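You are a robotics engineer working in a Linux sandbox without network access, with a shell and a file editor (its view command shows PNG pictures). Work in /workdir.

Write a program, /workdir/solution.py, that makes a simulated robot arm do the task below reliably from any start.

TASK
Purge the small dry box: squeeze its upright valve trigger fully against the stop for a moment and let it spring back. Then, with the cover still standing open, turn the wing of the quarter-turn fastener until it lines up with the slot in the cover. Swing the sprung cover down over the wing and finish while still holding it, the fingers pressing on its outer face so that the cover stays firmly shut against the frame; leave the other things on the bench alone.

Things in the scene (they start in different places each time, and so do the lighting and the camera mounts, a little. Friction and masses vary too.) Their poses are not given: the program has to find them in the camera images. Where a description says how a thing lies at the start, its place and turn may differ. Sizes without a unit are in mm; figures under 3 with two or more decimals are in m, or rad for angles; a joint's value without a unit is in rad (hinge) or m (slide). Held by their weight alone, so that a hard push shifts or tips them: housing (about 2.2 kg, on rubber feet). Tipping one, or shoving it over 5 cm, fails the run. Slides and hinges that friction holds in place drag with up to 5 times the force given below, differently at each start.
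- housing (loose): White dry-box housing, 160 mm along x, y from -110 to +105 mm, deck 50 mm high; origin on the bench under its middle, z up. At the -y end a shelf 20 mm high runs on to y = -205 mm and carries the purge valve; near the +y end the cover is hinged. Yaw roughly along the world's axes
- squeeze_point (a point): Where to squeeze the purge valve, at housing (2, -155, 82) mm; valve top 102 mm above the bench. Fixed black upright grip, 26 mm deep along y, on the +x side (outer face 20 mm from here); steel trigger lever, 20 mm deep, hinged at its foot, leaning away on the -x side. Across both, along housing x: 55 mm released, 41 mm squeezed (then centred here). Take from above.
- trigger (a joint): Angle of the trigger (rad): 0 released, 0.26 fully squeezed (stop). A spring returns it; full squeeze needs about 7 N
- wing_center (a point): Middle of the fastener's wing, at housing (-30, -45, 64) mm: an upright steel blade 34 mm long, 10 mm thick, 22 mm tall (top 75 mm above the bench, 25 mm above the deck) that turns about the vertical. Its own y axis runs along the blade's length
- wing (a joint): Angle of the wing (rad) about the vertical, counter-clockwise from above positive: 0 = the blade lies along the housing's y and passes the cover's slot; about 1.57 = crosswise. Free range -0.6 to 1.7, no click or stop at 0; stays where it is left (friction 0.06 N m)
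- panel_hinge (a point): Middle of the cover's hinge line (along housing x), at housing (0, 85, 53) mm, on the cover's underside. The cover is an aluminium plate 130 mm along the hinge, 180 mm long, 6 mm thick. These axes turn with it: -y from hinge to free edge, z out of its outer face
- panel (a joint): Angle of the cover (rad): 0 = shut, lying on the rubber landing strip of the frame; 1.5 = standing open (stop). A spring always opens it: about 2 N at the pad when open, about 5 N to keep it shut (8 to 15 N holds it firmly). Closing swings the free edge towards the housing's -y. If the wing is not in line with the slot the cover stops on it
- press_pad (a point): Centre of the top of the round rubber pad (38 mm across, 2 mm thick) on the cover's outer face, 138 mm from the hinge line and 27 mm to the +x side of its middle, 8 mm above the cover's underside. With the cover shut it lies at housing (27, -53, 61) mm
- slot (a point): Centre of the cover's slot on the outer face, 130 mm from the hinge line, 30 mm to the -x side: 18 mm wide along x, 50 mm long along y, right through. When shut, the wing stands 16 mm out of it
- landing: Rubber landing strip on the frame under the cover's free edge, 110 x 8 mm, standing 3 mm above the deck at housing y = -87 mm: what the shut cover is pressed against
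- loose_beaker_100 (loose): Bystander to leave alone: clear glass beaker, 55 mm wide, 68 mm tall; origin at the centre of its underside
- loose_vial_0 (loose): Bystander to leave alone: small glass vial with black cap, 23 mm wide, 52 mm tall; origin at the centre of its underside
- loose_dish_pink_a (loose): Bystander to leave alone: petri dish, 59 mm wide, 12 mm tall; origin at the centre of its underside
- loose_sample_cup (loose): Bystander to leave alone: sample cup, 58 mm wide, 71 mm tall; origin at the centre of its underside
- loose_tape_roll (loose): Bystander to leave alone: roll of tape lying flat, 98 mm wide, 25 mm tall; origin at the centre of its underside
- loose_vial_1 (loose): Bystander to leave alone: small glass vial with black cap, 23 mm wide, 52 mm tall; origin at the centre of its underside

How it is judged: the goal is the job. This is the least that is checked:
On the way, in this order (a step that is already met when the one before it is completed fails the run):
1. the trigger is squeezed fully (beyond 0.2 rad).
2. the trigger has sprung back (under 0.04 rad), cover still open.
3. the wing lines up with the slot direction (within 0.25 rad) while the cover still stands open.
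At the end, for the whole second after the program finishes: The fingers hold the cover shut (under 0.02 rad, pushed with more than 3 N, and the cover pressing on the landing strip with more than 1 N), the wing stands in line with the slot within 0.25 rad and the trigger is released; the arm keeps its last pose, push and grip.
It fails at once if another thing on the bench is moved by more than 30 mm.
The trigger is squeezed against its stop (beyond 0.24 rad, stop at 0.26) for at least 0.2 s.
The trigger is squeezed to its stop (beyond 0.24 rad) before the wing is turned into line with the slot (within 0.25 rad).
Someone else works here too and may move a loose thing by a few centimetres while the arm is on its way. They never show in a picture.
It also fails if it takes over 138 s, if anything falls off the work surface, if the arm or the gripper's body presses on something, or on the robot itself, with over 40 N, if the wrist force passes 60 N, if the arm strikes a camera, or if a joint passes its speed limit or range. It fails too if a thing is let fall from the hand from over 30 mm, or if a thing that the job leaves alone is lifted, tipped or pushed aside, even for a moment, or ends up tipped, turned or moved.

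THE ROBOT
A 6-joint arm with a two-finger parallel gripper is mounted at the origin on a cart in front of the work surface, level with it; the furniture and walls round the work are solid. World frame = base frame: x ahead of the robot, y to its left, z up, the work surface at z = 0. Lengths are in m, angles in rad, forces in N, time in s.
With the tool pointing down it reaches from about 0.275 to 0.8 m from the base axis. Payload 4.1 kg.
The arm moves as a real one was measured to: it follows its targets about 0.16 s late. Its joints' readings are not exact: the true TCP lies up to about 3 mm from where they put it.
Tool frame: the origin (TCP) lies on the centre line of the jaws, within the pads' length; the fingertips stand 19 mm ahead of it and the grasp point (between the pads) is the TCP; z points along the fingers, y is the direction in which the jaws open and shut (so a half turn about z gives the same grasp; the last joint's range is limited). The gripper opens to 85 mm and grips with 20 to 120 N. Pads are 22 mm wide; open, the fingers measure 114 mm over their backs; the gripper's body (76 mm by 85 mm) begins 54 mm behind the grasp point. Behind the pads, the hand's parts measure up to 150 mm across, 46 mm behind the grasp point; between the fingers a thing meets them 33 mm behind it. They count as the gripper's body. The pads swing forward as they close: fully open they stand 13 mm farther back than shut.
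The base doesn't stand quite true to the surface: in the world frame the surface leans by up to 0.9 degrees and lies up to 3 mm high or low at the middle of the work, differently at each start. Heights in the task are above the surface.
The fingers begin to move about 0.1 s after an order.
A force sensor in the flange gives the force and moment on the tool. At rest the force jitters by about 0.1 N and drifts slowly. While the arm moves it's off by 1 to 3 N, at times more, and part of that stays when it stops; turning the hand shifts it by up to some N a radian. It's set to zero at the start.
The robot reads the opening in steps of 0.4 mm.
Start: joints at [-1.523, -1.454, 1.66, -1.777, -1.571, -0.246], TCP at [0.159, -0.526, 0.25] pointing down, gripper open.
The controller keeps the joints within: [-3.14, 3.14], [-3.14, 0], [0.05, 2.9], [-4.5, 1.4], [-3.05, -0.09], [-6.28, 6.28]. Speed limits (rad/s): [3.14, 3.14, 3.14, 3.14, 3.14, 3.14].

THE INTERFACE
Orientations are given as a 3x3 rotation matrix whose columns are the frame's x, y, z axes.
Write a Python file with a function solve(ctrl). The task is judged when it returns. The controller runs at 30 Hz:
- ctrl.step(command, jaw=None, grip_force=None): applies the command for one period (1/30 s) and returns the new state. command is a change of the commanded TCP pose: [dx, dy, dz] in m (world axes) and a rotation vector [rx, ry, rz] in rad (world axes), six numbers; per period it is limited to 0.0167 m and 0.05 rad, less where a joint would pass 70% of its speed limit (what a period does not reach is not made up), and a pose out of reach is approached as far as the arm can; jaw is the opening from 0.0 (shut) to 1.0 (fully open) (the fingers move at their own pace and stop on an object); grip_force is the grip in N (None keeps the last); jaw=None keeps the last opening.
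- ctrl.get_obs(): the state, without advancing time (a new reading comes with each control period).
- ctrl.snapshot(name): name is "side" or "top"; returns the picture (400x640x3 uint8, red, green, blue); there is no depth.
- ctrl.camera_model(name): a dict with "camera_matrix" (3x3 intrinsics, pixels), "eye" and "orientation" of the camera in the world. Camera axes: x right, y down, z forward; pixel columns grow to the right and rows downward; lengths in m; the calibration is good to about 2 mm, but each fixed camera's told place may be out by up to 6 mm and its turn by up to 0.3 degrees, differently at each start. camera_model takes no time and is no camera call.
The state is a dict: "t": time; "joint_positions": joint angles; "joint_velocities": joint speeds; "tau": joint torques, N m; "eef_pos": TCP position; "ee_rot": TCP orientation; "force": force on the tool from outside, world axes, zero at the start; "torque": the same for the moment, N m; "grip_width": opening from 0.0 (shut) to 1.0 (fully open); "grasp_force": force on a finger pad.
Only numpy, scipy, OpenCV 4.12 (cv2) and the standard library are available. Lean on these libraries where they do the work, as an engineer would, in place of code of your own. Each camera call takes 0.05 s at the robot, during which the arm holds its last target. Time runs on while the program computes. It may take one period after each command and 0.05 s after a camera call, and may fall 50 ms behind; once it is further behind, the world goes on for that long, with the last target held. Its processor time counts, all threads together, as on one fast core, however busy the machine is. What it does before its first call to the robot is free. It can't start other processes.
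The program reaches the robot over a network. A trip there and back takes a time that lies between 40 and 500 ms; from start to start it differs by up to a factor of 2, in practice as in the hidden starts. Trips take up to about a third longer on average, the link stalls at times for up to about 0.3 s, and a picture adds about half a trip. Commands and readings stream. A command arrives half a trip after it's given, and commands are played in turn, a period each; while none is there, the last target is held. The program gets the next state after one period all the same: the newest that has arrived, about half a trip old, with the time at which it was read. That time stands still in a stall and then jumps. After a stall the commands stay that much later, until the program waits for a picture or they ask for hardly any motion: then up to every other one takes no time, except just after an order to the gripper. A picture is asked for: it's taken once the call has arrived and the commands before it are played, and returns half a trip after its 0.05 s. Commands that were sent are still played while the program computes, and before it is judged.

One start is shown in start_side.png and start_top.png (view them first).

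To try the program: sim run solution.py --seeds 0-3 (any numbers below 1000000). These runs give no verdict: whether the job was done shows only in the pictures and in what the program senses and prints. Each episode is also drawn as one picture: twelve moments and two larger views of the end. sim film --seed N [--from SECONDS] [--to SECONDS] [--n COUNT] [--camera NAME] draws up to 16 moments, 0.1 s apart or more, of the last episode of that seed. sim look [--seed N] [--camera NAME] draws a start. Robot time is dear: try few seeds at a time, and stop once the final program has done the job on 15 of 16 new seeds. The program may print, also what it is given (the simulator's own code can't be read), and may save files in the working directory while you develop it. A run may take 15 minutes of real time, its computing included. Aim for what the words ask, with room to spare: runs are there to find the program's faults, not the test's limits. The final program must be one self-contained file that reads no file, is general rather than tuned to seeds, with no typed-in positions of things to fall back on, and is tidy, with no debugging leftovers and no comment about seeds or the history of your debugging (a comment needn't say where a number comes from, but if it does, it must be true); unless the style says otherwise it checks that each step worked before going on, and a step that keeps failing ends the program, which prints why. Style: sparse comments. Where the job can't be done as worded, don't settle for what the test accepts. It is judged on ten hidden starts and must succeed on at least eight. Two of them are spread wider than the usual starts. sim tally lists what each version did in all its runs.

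```bash
cd /workdir; ls -la; sim --help; nproc; python3 -c "import cv2,scipy;print(cv2.__version__,scipy.__version__)"
```

View /workdir/start_side.png

View /workdir/start_top.png

```text
total 816
drwxr-xr-x  3 agent agent   4096 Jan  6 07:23 .
drwxr-xr-x 23 root  root    4096 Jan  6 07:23 ..
drwxr-xr-x  2 agent agent   4096 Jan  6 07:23 pics
-rw-r--r--  1 agent agent 439500 Jan  1  1970 start_side.png
-rw-r--r--  1 agent agent 377086 Jan  1  1970 start_top.png
usage: sim [-h] {run,look,film,tally} ...

positional arguments:
  {run,look,film,tally}

options:
  -h, --help            show this help message and exit
4
4.12.0 1.16.1
```

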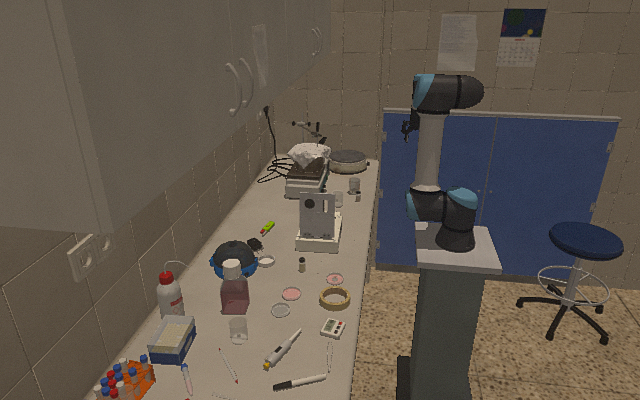

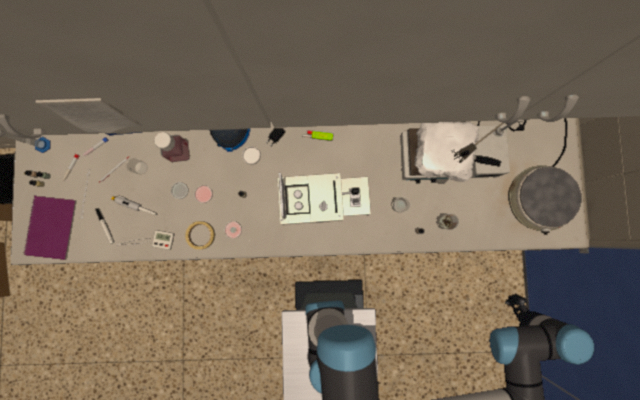

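```bash
cd /workdir; for c in run look film tally; do sim $c --help; done; ls pics
python3 -c "
import cv2
t=cv2.imread('start_top.png');s=cv2.imread('start_side.png')
a=cv2.resize(t[160:240,265:385],None,fx=9,fy=9,interpolation=cv2.INTER_CUBIC)
b=cv2.resize(s[180:260,260:380],None,fx=9,fy=9,interpolation=cv2.INTER_CUBIC)
cv2.imwrite('z.png',cv2.vconcat([a,b]))"
```

View /workdir/z.png

```text
usage: sim run [-h] [--seeds SEEDS] [--film] program

positional arguments:
  program

options:
  -h, --help     show this help message and exit
  --seeds SEEDS
  --film
usage: sim look [-h] [--seed SEED] [--camera CAMERA]

options:
  -h, --help       show this help message and exit
  --seed SEED
  --camera CAMERA
usage: sim film [-h] [--seed SEED] [--from START] [--to STOP] [--n N]
                [--camera CAMERA]

options:
  -h, --help       show this help message and exit
  --seed SEED
  --from START
  --to STOP
  --n N
  --camera CAMERA
usage: sim tally [-h] [program]

positional arguments:
  program

options:
  -h, --help  show this help message and exit
```

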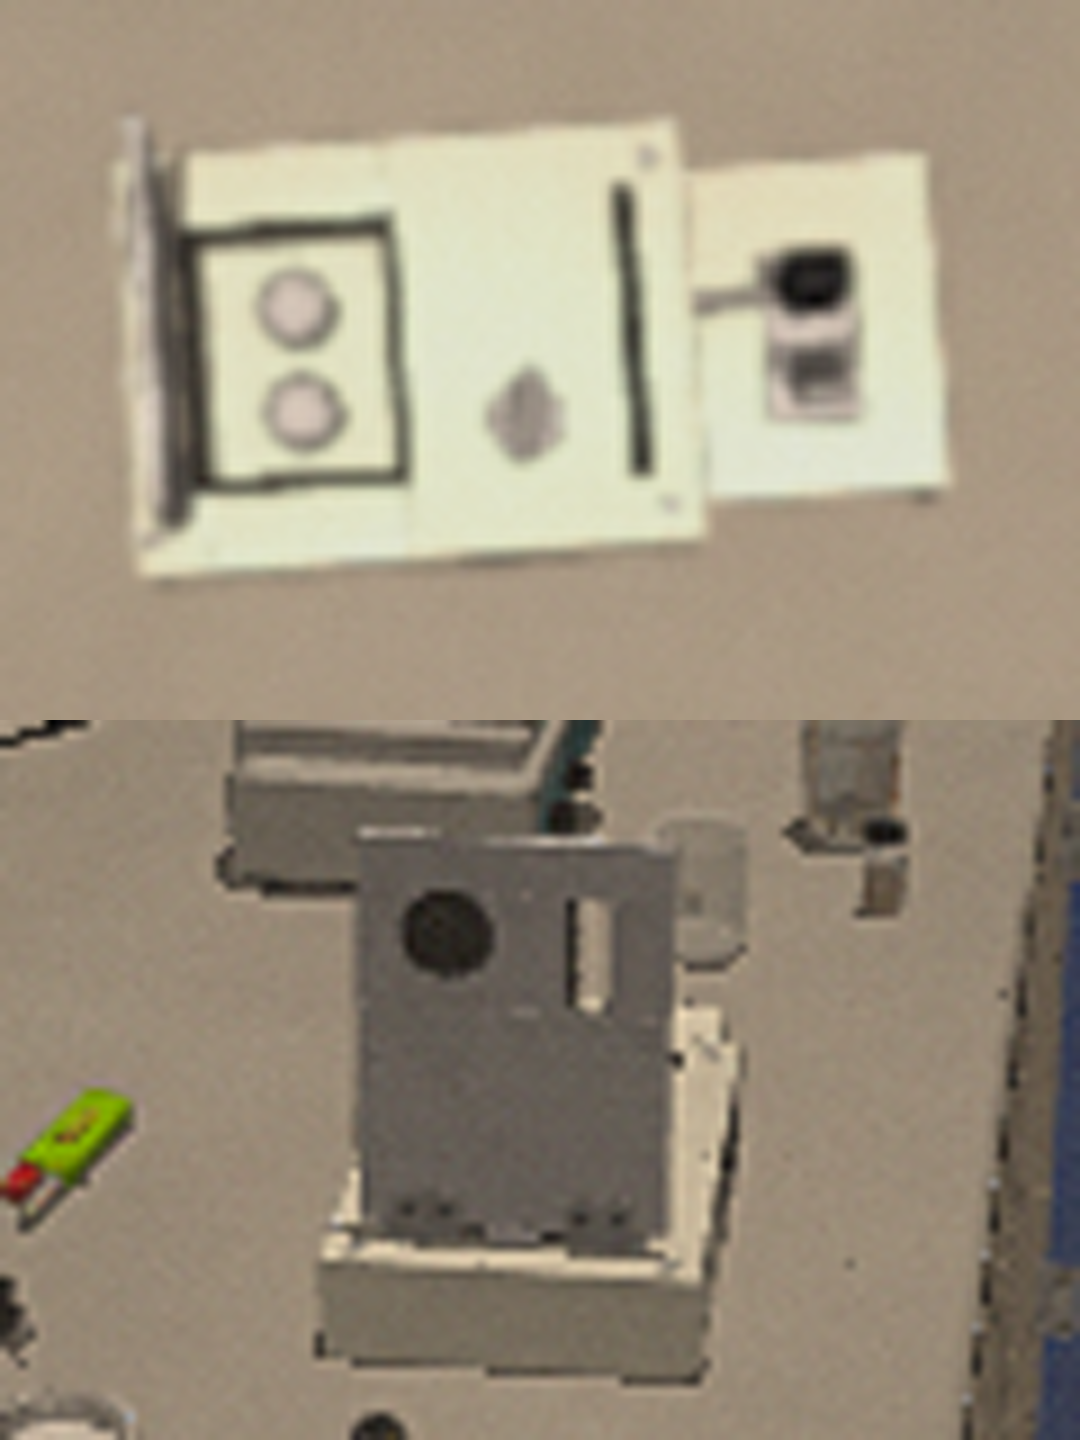

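```bash
cd /workdir; mkdir -p data; cat > cap.py <<'E'
import numpy as np, pickle, time, os
def solve(ctrl):
    d={}
    o=ctrl.get_obs()
    d['obs']=o
    for n in ('top','side'):
        d[n]=[]
        for i in range(3):
            d[n].append(ctrl.snapshot(n)); print(n,ctrl.get_obs()['t'])
        d[n+'_m']=ctrl.camera_model(n)
    print(d['top_m'],d['side_m'],o)
    k=len(os.listdir('data'))
    pickle.dump(d,open('data/c_%.5f.pkl'%d['top_m']['eye'][0],'wb'))
E
time sim run cap.py --seeds 0-7; ls data pics
```

```text
seed 0: ran (4.51 s)
  peaks (forces smoothed over 0.04 s; joint_speed as a share of its limit): {'wrist_N': 0.02, 'joint_speed': 0.0}
  printed:
    top 0.3667
    top 0.9
    top 1.4083
    side 1.975
    side 2.5
    side 3.0
    {'camera_matrix': array([[421.37452116,   0.        , 323.26988828],
           [  0.        , 421.37452116, 196.67051912],
           [  0.        ,   0.        ,   1.        ]]), 'eye': array([ 0.39307012, -0.00715017,  1.44424457]), 'orientation': array([[ 0.00266952, -0.99571199,  0.09246892],
           [-0.99997478, -0.00204951,  0.00679946],
           [-0.00658079, -0.09248474, -0.99569236]])} {'camera_matrix': array([[439.35378365,   0.        , 324.34009992],
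           [  0.        , 439.35378365, 195.38022994],
           [  0.        ,   0.        ,   1.        ]]), 'eye': array([0.24387692, 1.55243721, 0.88932897]), 'orientation': array([[-0.98846115, -0.05259187,  0.14205156],
           [-0.15088123,  0.42477321, -0.89263799],
           [-0.01339419, -0.90377089, -0.42780694]])} {'t': 0.0, 'joint_positions': array([-1.523112, -1.4535  ,  1.660008, -1.777296, -1.5708  , -0.24612 ]), 'joint_velocities': array([ 0.00116313, -0.00061091, -0.00214876, -0.00115697, -0.00184075,
           -0.00019452]), 'tau': array([-1.28703859e-01, -2.77705806e+01, -2.27151204e+01, -2.53207340e+00,
           -5.53951544e-03,  1.72430878e-03]), 'eef_pos': array([ 0.15927221, -0.52641217,  0.25030186]), 'ee_rot': array([[ 2.89595620e-01, -9.57149088e-01, -4.06593699e-06],
           [-9.57149088e-01, -2.89595620e-01,  8.14224204e-06],
           [-8.97081708e-06,  1.53375025e-06, -1.00000000e+00]]), 'force': array([0., 0., 0.]), 'torque': array([-7.43302031e-05, -1.04584970e-03,  6.32645363e-04]), 'grasp_force': 0.0, 'grip_width': 1.001592505854801}
seed 1: ran (4.65 s)
  peaks (forces smoothed over 0.04 s; joint_speed as a share of its limit): {'wrist_N': 0.03, 'joint_speed': 0.0}
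  printed:
    top 0.3833
    top 0.975
    top 1.5333
    side 2.125
    side 2.6417
    side 3.1667
    {'camera_matrix': array([[421.37452116,   0.        , 323.26988828],
           [  0.        , 421.37452116, 196.67051912],
           [  0.        ,   0.        ,   1.        ]]), 'eye': array([ 0.41032574, -0.00460241,  1.43809625]), 'orientation': array([[-0.01920315, -0.99825797,  0.05578773],
           [-0.9997954 ,  0.01881815, -0.00741848],
           [ 0.00635574, -0.05591878, -0.99841509]])} {'camera_matrix': array([[439.35378365,   0.        , 324.34009992],
           [  0.        , 439.35378365, 195.38022994],
           [  0.        ,   0.        ,   1.        ]]), 'eye': array([0.27238206, 1.56553697, 0.89820187]), 'orientation': array([[-0.99028341, -0.06503406,  0.12292004],
           [-0.13895854,  0.42836272, -0.89285828],
           [ 0.00541184, -0.90126353, -0.43323753]])} {'t': 0.0, 'joint_positions': array([-1.5231  , -1.4535  ,  1.659996, -1.777308, -1.5708  , -0.246096]), 'joint_velocities': array([-0.00043993,  0.0005533 , -0.00252802,  0.00043369,  0.00240236,
            0.00195611]), 'tau': array([ 3.66450585e-01, -2.81062117e+01, -2.26598238e+01, -2.51687496e+00,
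            2.00309083e-02,  4.06686240e-03]), 'eef_pos': array([ 0.15927886, -0.52641733,  0.25030886]), 'ee_rot': array([[ 2.89584134e-01, -9.57152563e-01, -2.92175683e-06],
           [-9.57152563e-01, -2.89584134e-01, -1.58305127e-05],
           [ 1.43061213e-05,  7.38083234e-06, -1.00000000e+00]]), 'force': array([0., 0., 0.]), 'torque': array([0.01212199, 0.00808086, 0.0045677 ]), 'grasp_force': 0.0, 'grip_width': 1.001592505854801}
seed 2: ran (5.25 s)
  peaks (forces smoothed over 0.04 s; joint_speed as a share of its limit): {'wrist_N': 0.03, 'joint_speed': 0.0}
  printed:
    top 0.4583
    top 1.1167
    top 1.7667
    side 2.3667
    side 3.1167
    side 3.7417
    {'camera_matrix': array([[421.37452116,   0.        , 323.26988828],
           [  0.        , 421.37452116, 196.67051912],
           [  0.        ,   0.        ,   1.        ]]), 'eye': array([ 0.37487547, -0.02855823,  1.46481456]), 'orientation': array([[-0.02932936, -0.99529461,  0.09234945],
           [-0.9994426 ,  0.03067407,  0.0131752 ],
           [-0.01594594, -0.09191155, -0.99563949]])} {'camera_matrix': array([[439.35378365,   0.        , 324.34009992],
           [  0.        , 439.35378365, 195.38022994],
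           [  0.        ,   0.        ,   1.        ]]), 'eye': array([0.26393664, 1.55038787, 0.90686237]), 'orientation': array([[-0.98826475, -0.04226889,  0.14678596],
           [-0.15036015,  0.43853403, -0.88604725],
           [-0.0269184 , -0.89772003, -0.43974328]])} {'t': 0.0, 'joint_positions': array([-1.523088, -1.4535  ,  1.660008, -1.777296, -1.570812, -0.246096]), 'joint_velocities': array([-0.00083006, -0.00109236,  0.00158824,  0.00106014,  0.00153992,
           -0.00207931]), 'tau': array([-2.42971912e-01, -2.77037155e+01, -2.27253427e+01, -2.53492986e+00,
           -9.85831410e-03, -3.09587229e-03]), 'eef_pos': array([ 0.15928179, -0.5264085 ,  0.25030186]), 'ee_rot': array([[ 2.89595620e-01, -9.57149088e-01, -1.60524785e-05],
           [-9.57149088e-01, -2.89595620e-01,  7.56986168e-06],
           [-1.18942137e-05,  1.31724164e-05, -1.00000000e+00]]), 'force': array([0., 0., 0.]), 'torque': array([-0.00018609,  0.00176106,  0.001328  ]), 'grasp_force': 0.0, 'grip_width': 1.001592505854801}
seed 3: ran (5.62 s)
  peaks (forces smoothed over 0.04 s; joint_speed as a share of its limit): {'wrist_N': 0.02, 'joint_speed': 0.0}
  printed:
    top 0.525
    top 1.2167
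    top 1.95
    side 2.6917
    side 3.3917
    side 4.1
    {'camera_matrix': array([[421.37452116,   0.        , 323.26988828],
           [  0.        , 421.37452116, 196.67051912],
           [  0.        ,   0.        ,   1.        ]]), 'eye': array([ 0.37227196, -0.02003358,  1.45655925]), 'orientation': array([[-0.01240722, -0.99580014,  0.09070911],
           [-0.99989114,  0.01308012,  0.00682753],
           [-0.00798534, -0.09061453, -0.99585403]])} {'camera_matrix': array([[439.35378365,   0.        , 324.34009992],
           [  0.        , 439.35378365, 195.38022994],
           [  0.        ,   0.        ,   1.        ]]), 'eye': array([0.2300335 , 1.55345329, 0.88889994]), 'orientation': array([[-0.98399412, -0.08576837,  0.15620297],
           [-0.17793694,  0.4251988 , -0.887437  ],
           [ 0.00969671, -0.90102706, -0.43365448]])} {'t': 0.0, 'joint_positions': array([-1.5231  , -1.4535  ,  1.659996, -1.777296, -1.570788, -0.246096]), 'joint_velocities': array([-0.00096175,  0.00134437, -0.00016892,  0.00143597, -0.0004095 ,
           -0.00142033]), 'tau': array([-4.73713411e-01, -2.79671621e+01, -2.26857939e+01, -2.51908226e+00,
           -2.71374742e-02, -6.32034795e-04]), 'eef_pos': array([ 0.15928176, -0.52641413,  0.25030766]), 'ee_rot': array([[ 2.89584134e-01, -9.57152563e-01,  8.49245719e-06],
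           [-9.57152563e-01, -2.89584134e-01, -3.27202077e-06],
           [ 5.59110393e-06, -7.18105186e-06, -1.00000000e+00]]), 'force': array([0., 0., 0.]), 'torque': array([-0.00954297,  0.00149469,  0.00727485]), 'grasp_force': 0.0, 'grip_width': 1.001592505854801}
seed 4: ran (6.34 s)
  peaks (forces smoothed over 0.04 s; joint_speed as a share of its limit): {'wrist_N': 0.03, 'joint_speed': 0.0}
  printed:
    top 0.5583
    top 1.375
    top 2.1833
    side 2.9833
    side 3.8083
    side 4.725
    {'camera_matrix': array([[421.37452116,   0.        , 323.26988828],
           [  0.        , 421.37452116, 196.67051912],
           [  0.        ,   0.        ,   1.        ]]), 'eye': array([ 0.40730608, -0.00377887,  1.43742777]), 'orientation': array([[-0.03279635, -0.99575735,  0.08597498],
           [-0.99942538,  0.03193672, -0.01135543],
           [ 0.0085615 , -0.086298  , -0.99623258]])} {'camera_matrix': array([[439.35378365,   0.        , 324.34009992],
           [  0.        , 439.35378365, 195.38022994],
           [  0.        ,   0.        ,   1.        ]]), 'eye': array([0.25816655, 1.56844683, 0.89825453]), 'orientation': array([[-0.98383537, -0.10487009,  0.1451559 ],
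           [-0.1757875 ,  0.41096194, -0.89454404],
           [ 0.03415736, -0.90560066, -0.42275374]])} {'t': 0.0, 'joint_positions': array([-1.5231  , -1.4535  ,  1.660008, -1.777296, -1.5708  , -0.246096]), 'joint_velocities': array([-0.00014698,  0.00077803, -0.0012728 , -0.00085136, -0.00142024,
            0.00022991]), 'tau': array([ 2.98809833e-01, -2.81925056e+01, -2.26527884e+01, -2.51311709e+00,
            5.98389750e-03, -2.34108880e-03]), 'eef_pos': array([ 0.15927852, -0.52641026,  0.25030186]), 'ee_rot': array([[ 2.89584134e-01, -9.57152563e-01, -4.06603470e-06],
           [-9.57152563e-01, -2.89584134e-01,  8.14219324e-06],
           [-8.97078027e-06,  1.53396555e-06, -1.00000000e+00]]), 'force': array([0., 0., 0.]), 'torque': array([ 0.00169285, -0.00316619,  0.01481622]), 'grasp_force': 0.0, 'grip_width': 1.001592505854801}
seed 5: ran (6.44 s)
  peaks (forces smoothed over 0.04 s; joint_speed as a share of its limit): {'wrist_N': 0.03, 'joint_speed': 0.0}
  printed:
    top 0.6
    top 1.525
    top 2.2667
    side 3.1417
    side 3.95
    side 4.9
    {'camera_matrix': array([[421.37452116,   0.        , 323.26988828],
           [  0.        , 421.37452116, 196.67051912],
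           [  0.        ,   0.        ,   1.        ]]), 'eye': array([ 0.36948981, -0.0262511 ,  1.46269021]), 'orientation': array([[-0.01983097, -0.99475005,  0.1003946 ],
           [-0.99974431,  0.02082076,  0.00882069],
           [-0.01086467, -0.10019401, -0.9949086 ]])} {'camera_matrix': array([[439.35378365,   0.        , 324.34009992],
           [  0.        , 439.35378365, 195.38022994],
           [  0.        ,   0.        ,   1.        ]]), 'eye': array([0.27243467, 1.54310647, 0.90189325]), 'orientation': array([[-0.99063183, -0.04133089,  0.13015502],
           [-0.13489381,  0.44458596, -0.88552074],
           [-0.02126573, -0.89478214, -0.44599628]])} {'t': 0.0, 'joint_positions': array([-1.5231  , -1.4535  ,  1.660008, -1.777308, -1.5708  , -0.246108]), 'joint_velocities': array([ 0.00038894,  0.00246374, -0.0010897 , -0.00222416,  0.00090256,
           -0.00020207]), 'tau': array([-2.07391295e-01, -2.76127491e+01, -2.27455947e+01, -2.53560531e+00,
           -1.04193488e-02,  2.06922886e-03]), 'eef_pos': array([ 0.15927867, -0.52641331,  0.25030306]), 'ee_rot': array([[ 2.89595620e-01, -9.57149088e-01, -3.49389576e-06],
           [-9.57149088e-01, -2.89595620e-01, -3.84415971e-06],
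           [ 2.66761705e-06,  4.45743096e-06, -1.00000000e+00]]), 'force': array([0., 0., 0.]), 'torque': array([-0.01425899, -0.00501505, -0.00121649]), 'grasp_force': 0.0, 'grip_width': 1.001592505854801}
seed 6: ran (6.32 s)
  peaks (forces smoothed over 0.04 s; joint_speed as a share of its limit): {'wrist_N': 0.03, 'joint_speed': 0.0}
  printed:
    top 0.4917
    top 1.4083
    top 2.175
    side 3.0417
    side 3.8833
    side 4.7833
    {'camera_matrix': array([[421.37452116,   0.        , 323.26988828],
           [  0.        , 421.37452116, 196.67051912],
           [  0.        ,   0.        ,   1.        ]]), 'eye': array([ 0.39253857, -0.02994114,  1.46811289]), 'orientation': array([[ 0.02379859, -0.99680681,  0.07622213],
           [-0.9997022 , -0.02331722,  0.00719917],
           [-0.00539889, -0.07637076, -0.99706487]])} {'camera_matrix': array([[439.35378365,   0.        , 324.34009992],
           [  0.        , 439.35378365, 195.38022994],
           [  0.        ,   0.        ,   1.        ]]), 'eye': array([0.25615022, 1.55239181, 0.90689757]), 'orientation': array([[-0.98713178, -0.07906982,  0.13899215],
           [-0.1596389 ,  0.43679296, -0.88528376],
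           [ 0.00928844, -0.89608028, -0.44379483]])} {'t': 0.0, 'joint_positions': array([-1.523112, -1.4535  ,  1.659996, -1.777308, -1.570812, -0.246096]), 'joint_velocities': array([-1.18441522e-03,  2.21445586e-03,  5.33159853e-05, -8.29088011e-04,
           -3.24204695e-04,  4.21178220e-04]), 'tau': array([ 2.56361846e-01, -2.79854238e+01, -2.26833286e+01, -2.51754056e+00,
            1.67786121e-02,  1.95649517e-03]), 'eef_pos': array([ 0.15926949, -0.52641938,  0.25030886]), 'ee_rot': array([[ 2.89572648e-01, -9.57156038e-01, -1.49083066e-05],
           [-9.57156038e-01, -2.89572648e-01, -1.64024727e-05],
           [ 1.13826880e-05,  1.90192831e-05, -1.00000000e+00]]), 'force': array([0., 0., 0.]), 'torque': array([ 0.00176365, -0.00954235,  0.0065798 ]), 'grasp_force': 0.0, 'grip_width': 1.001592505854801}
seed 7: ran (5.54 s)
  peaks (forces smoothed over 0.04 s; joint_speed as a share of its limit): {'wrist_N': 0.03, 'joint_speed': 0.0}
  printed:
    top 0.6
    top 1.275
    top 1.9417
    side 2.575
    side 3.375
    side 4.0417
    {'camera_matrix': array([[421.37452116,   0.        , 323.26988828],
           [  0.        , 421.37452116, 196.67051912],
           [  0.        ,   0.        ,   1.        ]]), 'eye': array([ 0.38371133, -0.01432538,  1.43436081]), 'orientation': array([[-0.01590711, -0.99652125,  0.08180686],
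           [-0.99977657,  0.01471316, -0.01517694],
           [ 0.0139205 , -0.08203   , -0.99653264]])} {'camera_matrix': array([[439.35378365,   0.        , 324.34009992],
           [  0.        , 439.35378365, 195.38022994],
           [  0.        ,   0.        ,   1.        ]]), 'eye': array([0.23928142, 1.53010608, 0.88615912]), 'orientation': array([[-0.98506708, -0.08355307,  0.15053816],
           [-0.17181215,  0.420626  , -0.89081668],
           [ 0.0111102 , -0.90337847, -0.42870026]])} {'t': 0.0, 'joint_positions': array([-1.5231  , -1.4535  ,  1.659996, -1.77732 , -1.5708  , -0.246108]), 'joint_velocities': array([-0.00085222,  0.00019339, -0.00063922,  0.00066947,  0.00167856,
           -0.00132034]), 'tau': array([-3.94146464e-01, -2.76412978e+01, -2.27377418e+01, -2.52751301e+00,
           -2.03105994e-02, -6.07648286e-03]), 'eef_pos': array([ 0.15927901, -0.52642037,  0.25031006]), 'ee_rot': array([[ 2.89595620e-01, -9.57149088e-01, -2.34961790e-06],
           [-9.57149088e-01, -2.89595620e-01, -2.78168656e-05],
           [ 2.59444485e-05,  1.03045771e-05, -1.00000000e+00]]), 'force': array([0., 0., 0.]), 'torque': array([ 0.01124493, -0.00391951, -0.01038249]), 'grasp_force': 0.0, 'grip_width': 1.001592505854801}
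8 run
data:
c_0.36949.pkl
c_0.37227.pkl
c_0.37488.pkl
c_0.38371.pkl
c_0.39254.pkl
c_0.39307.pkl
c_0.40731.pkl
c_0.41033.pkl

pics:

real	1m1.044s
user	0m0.049s
sys	0m0.028s
```

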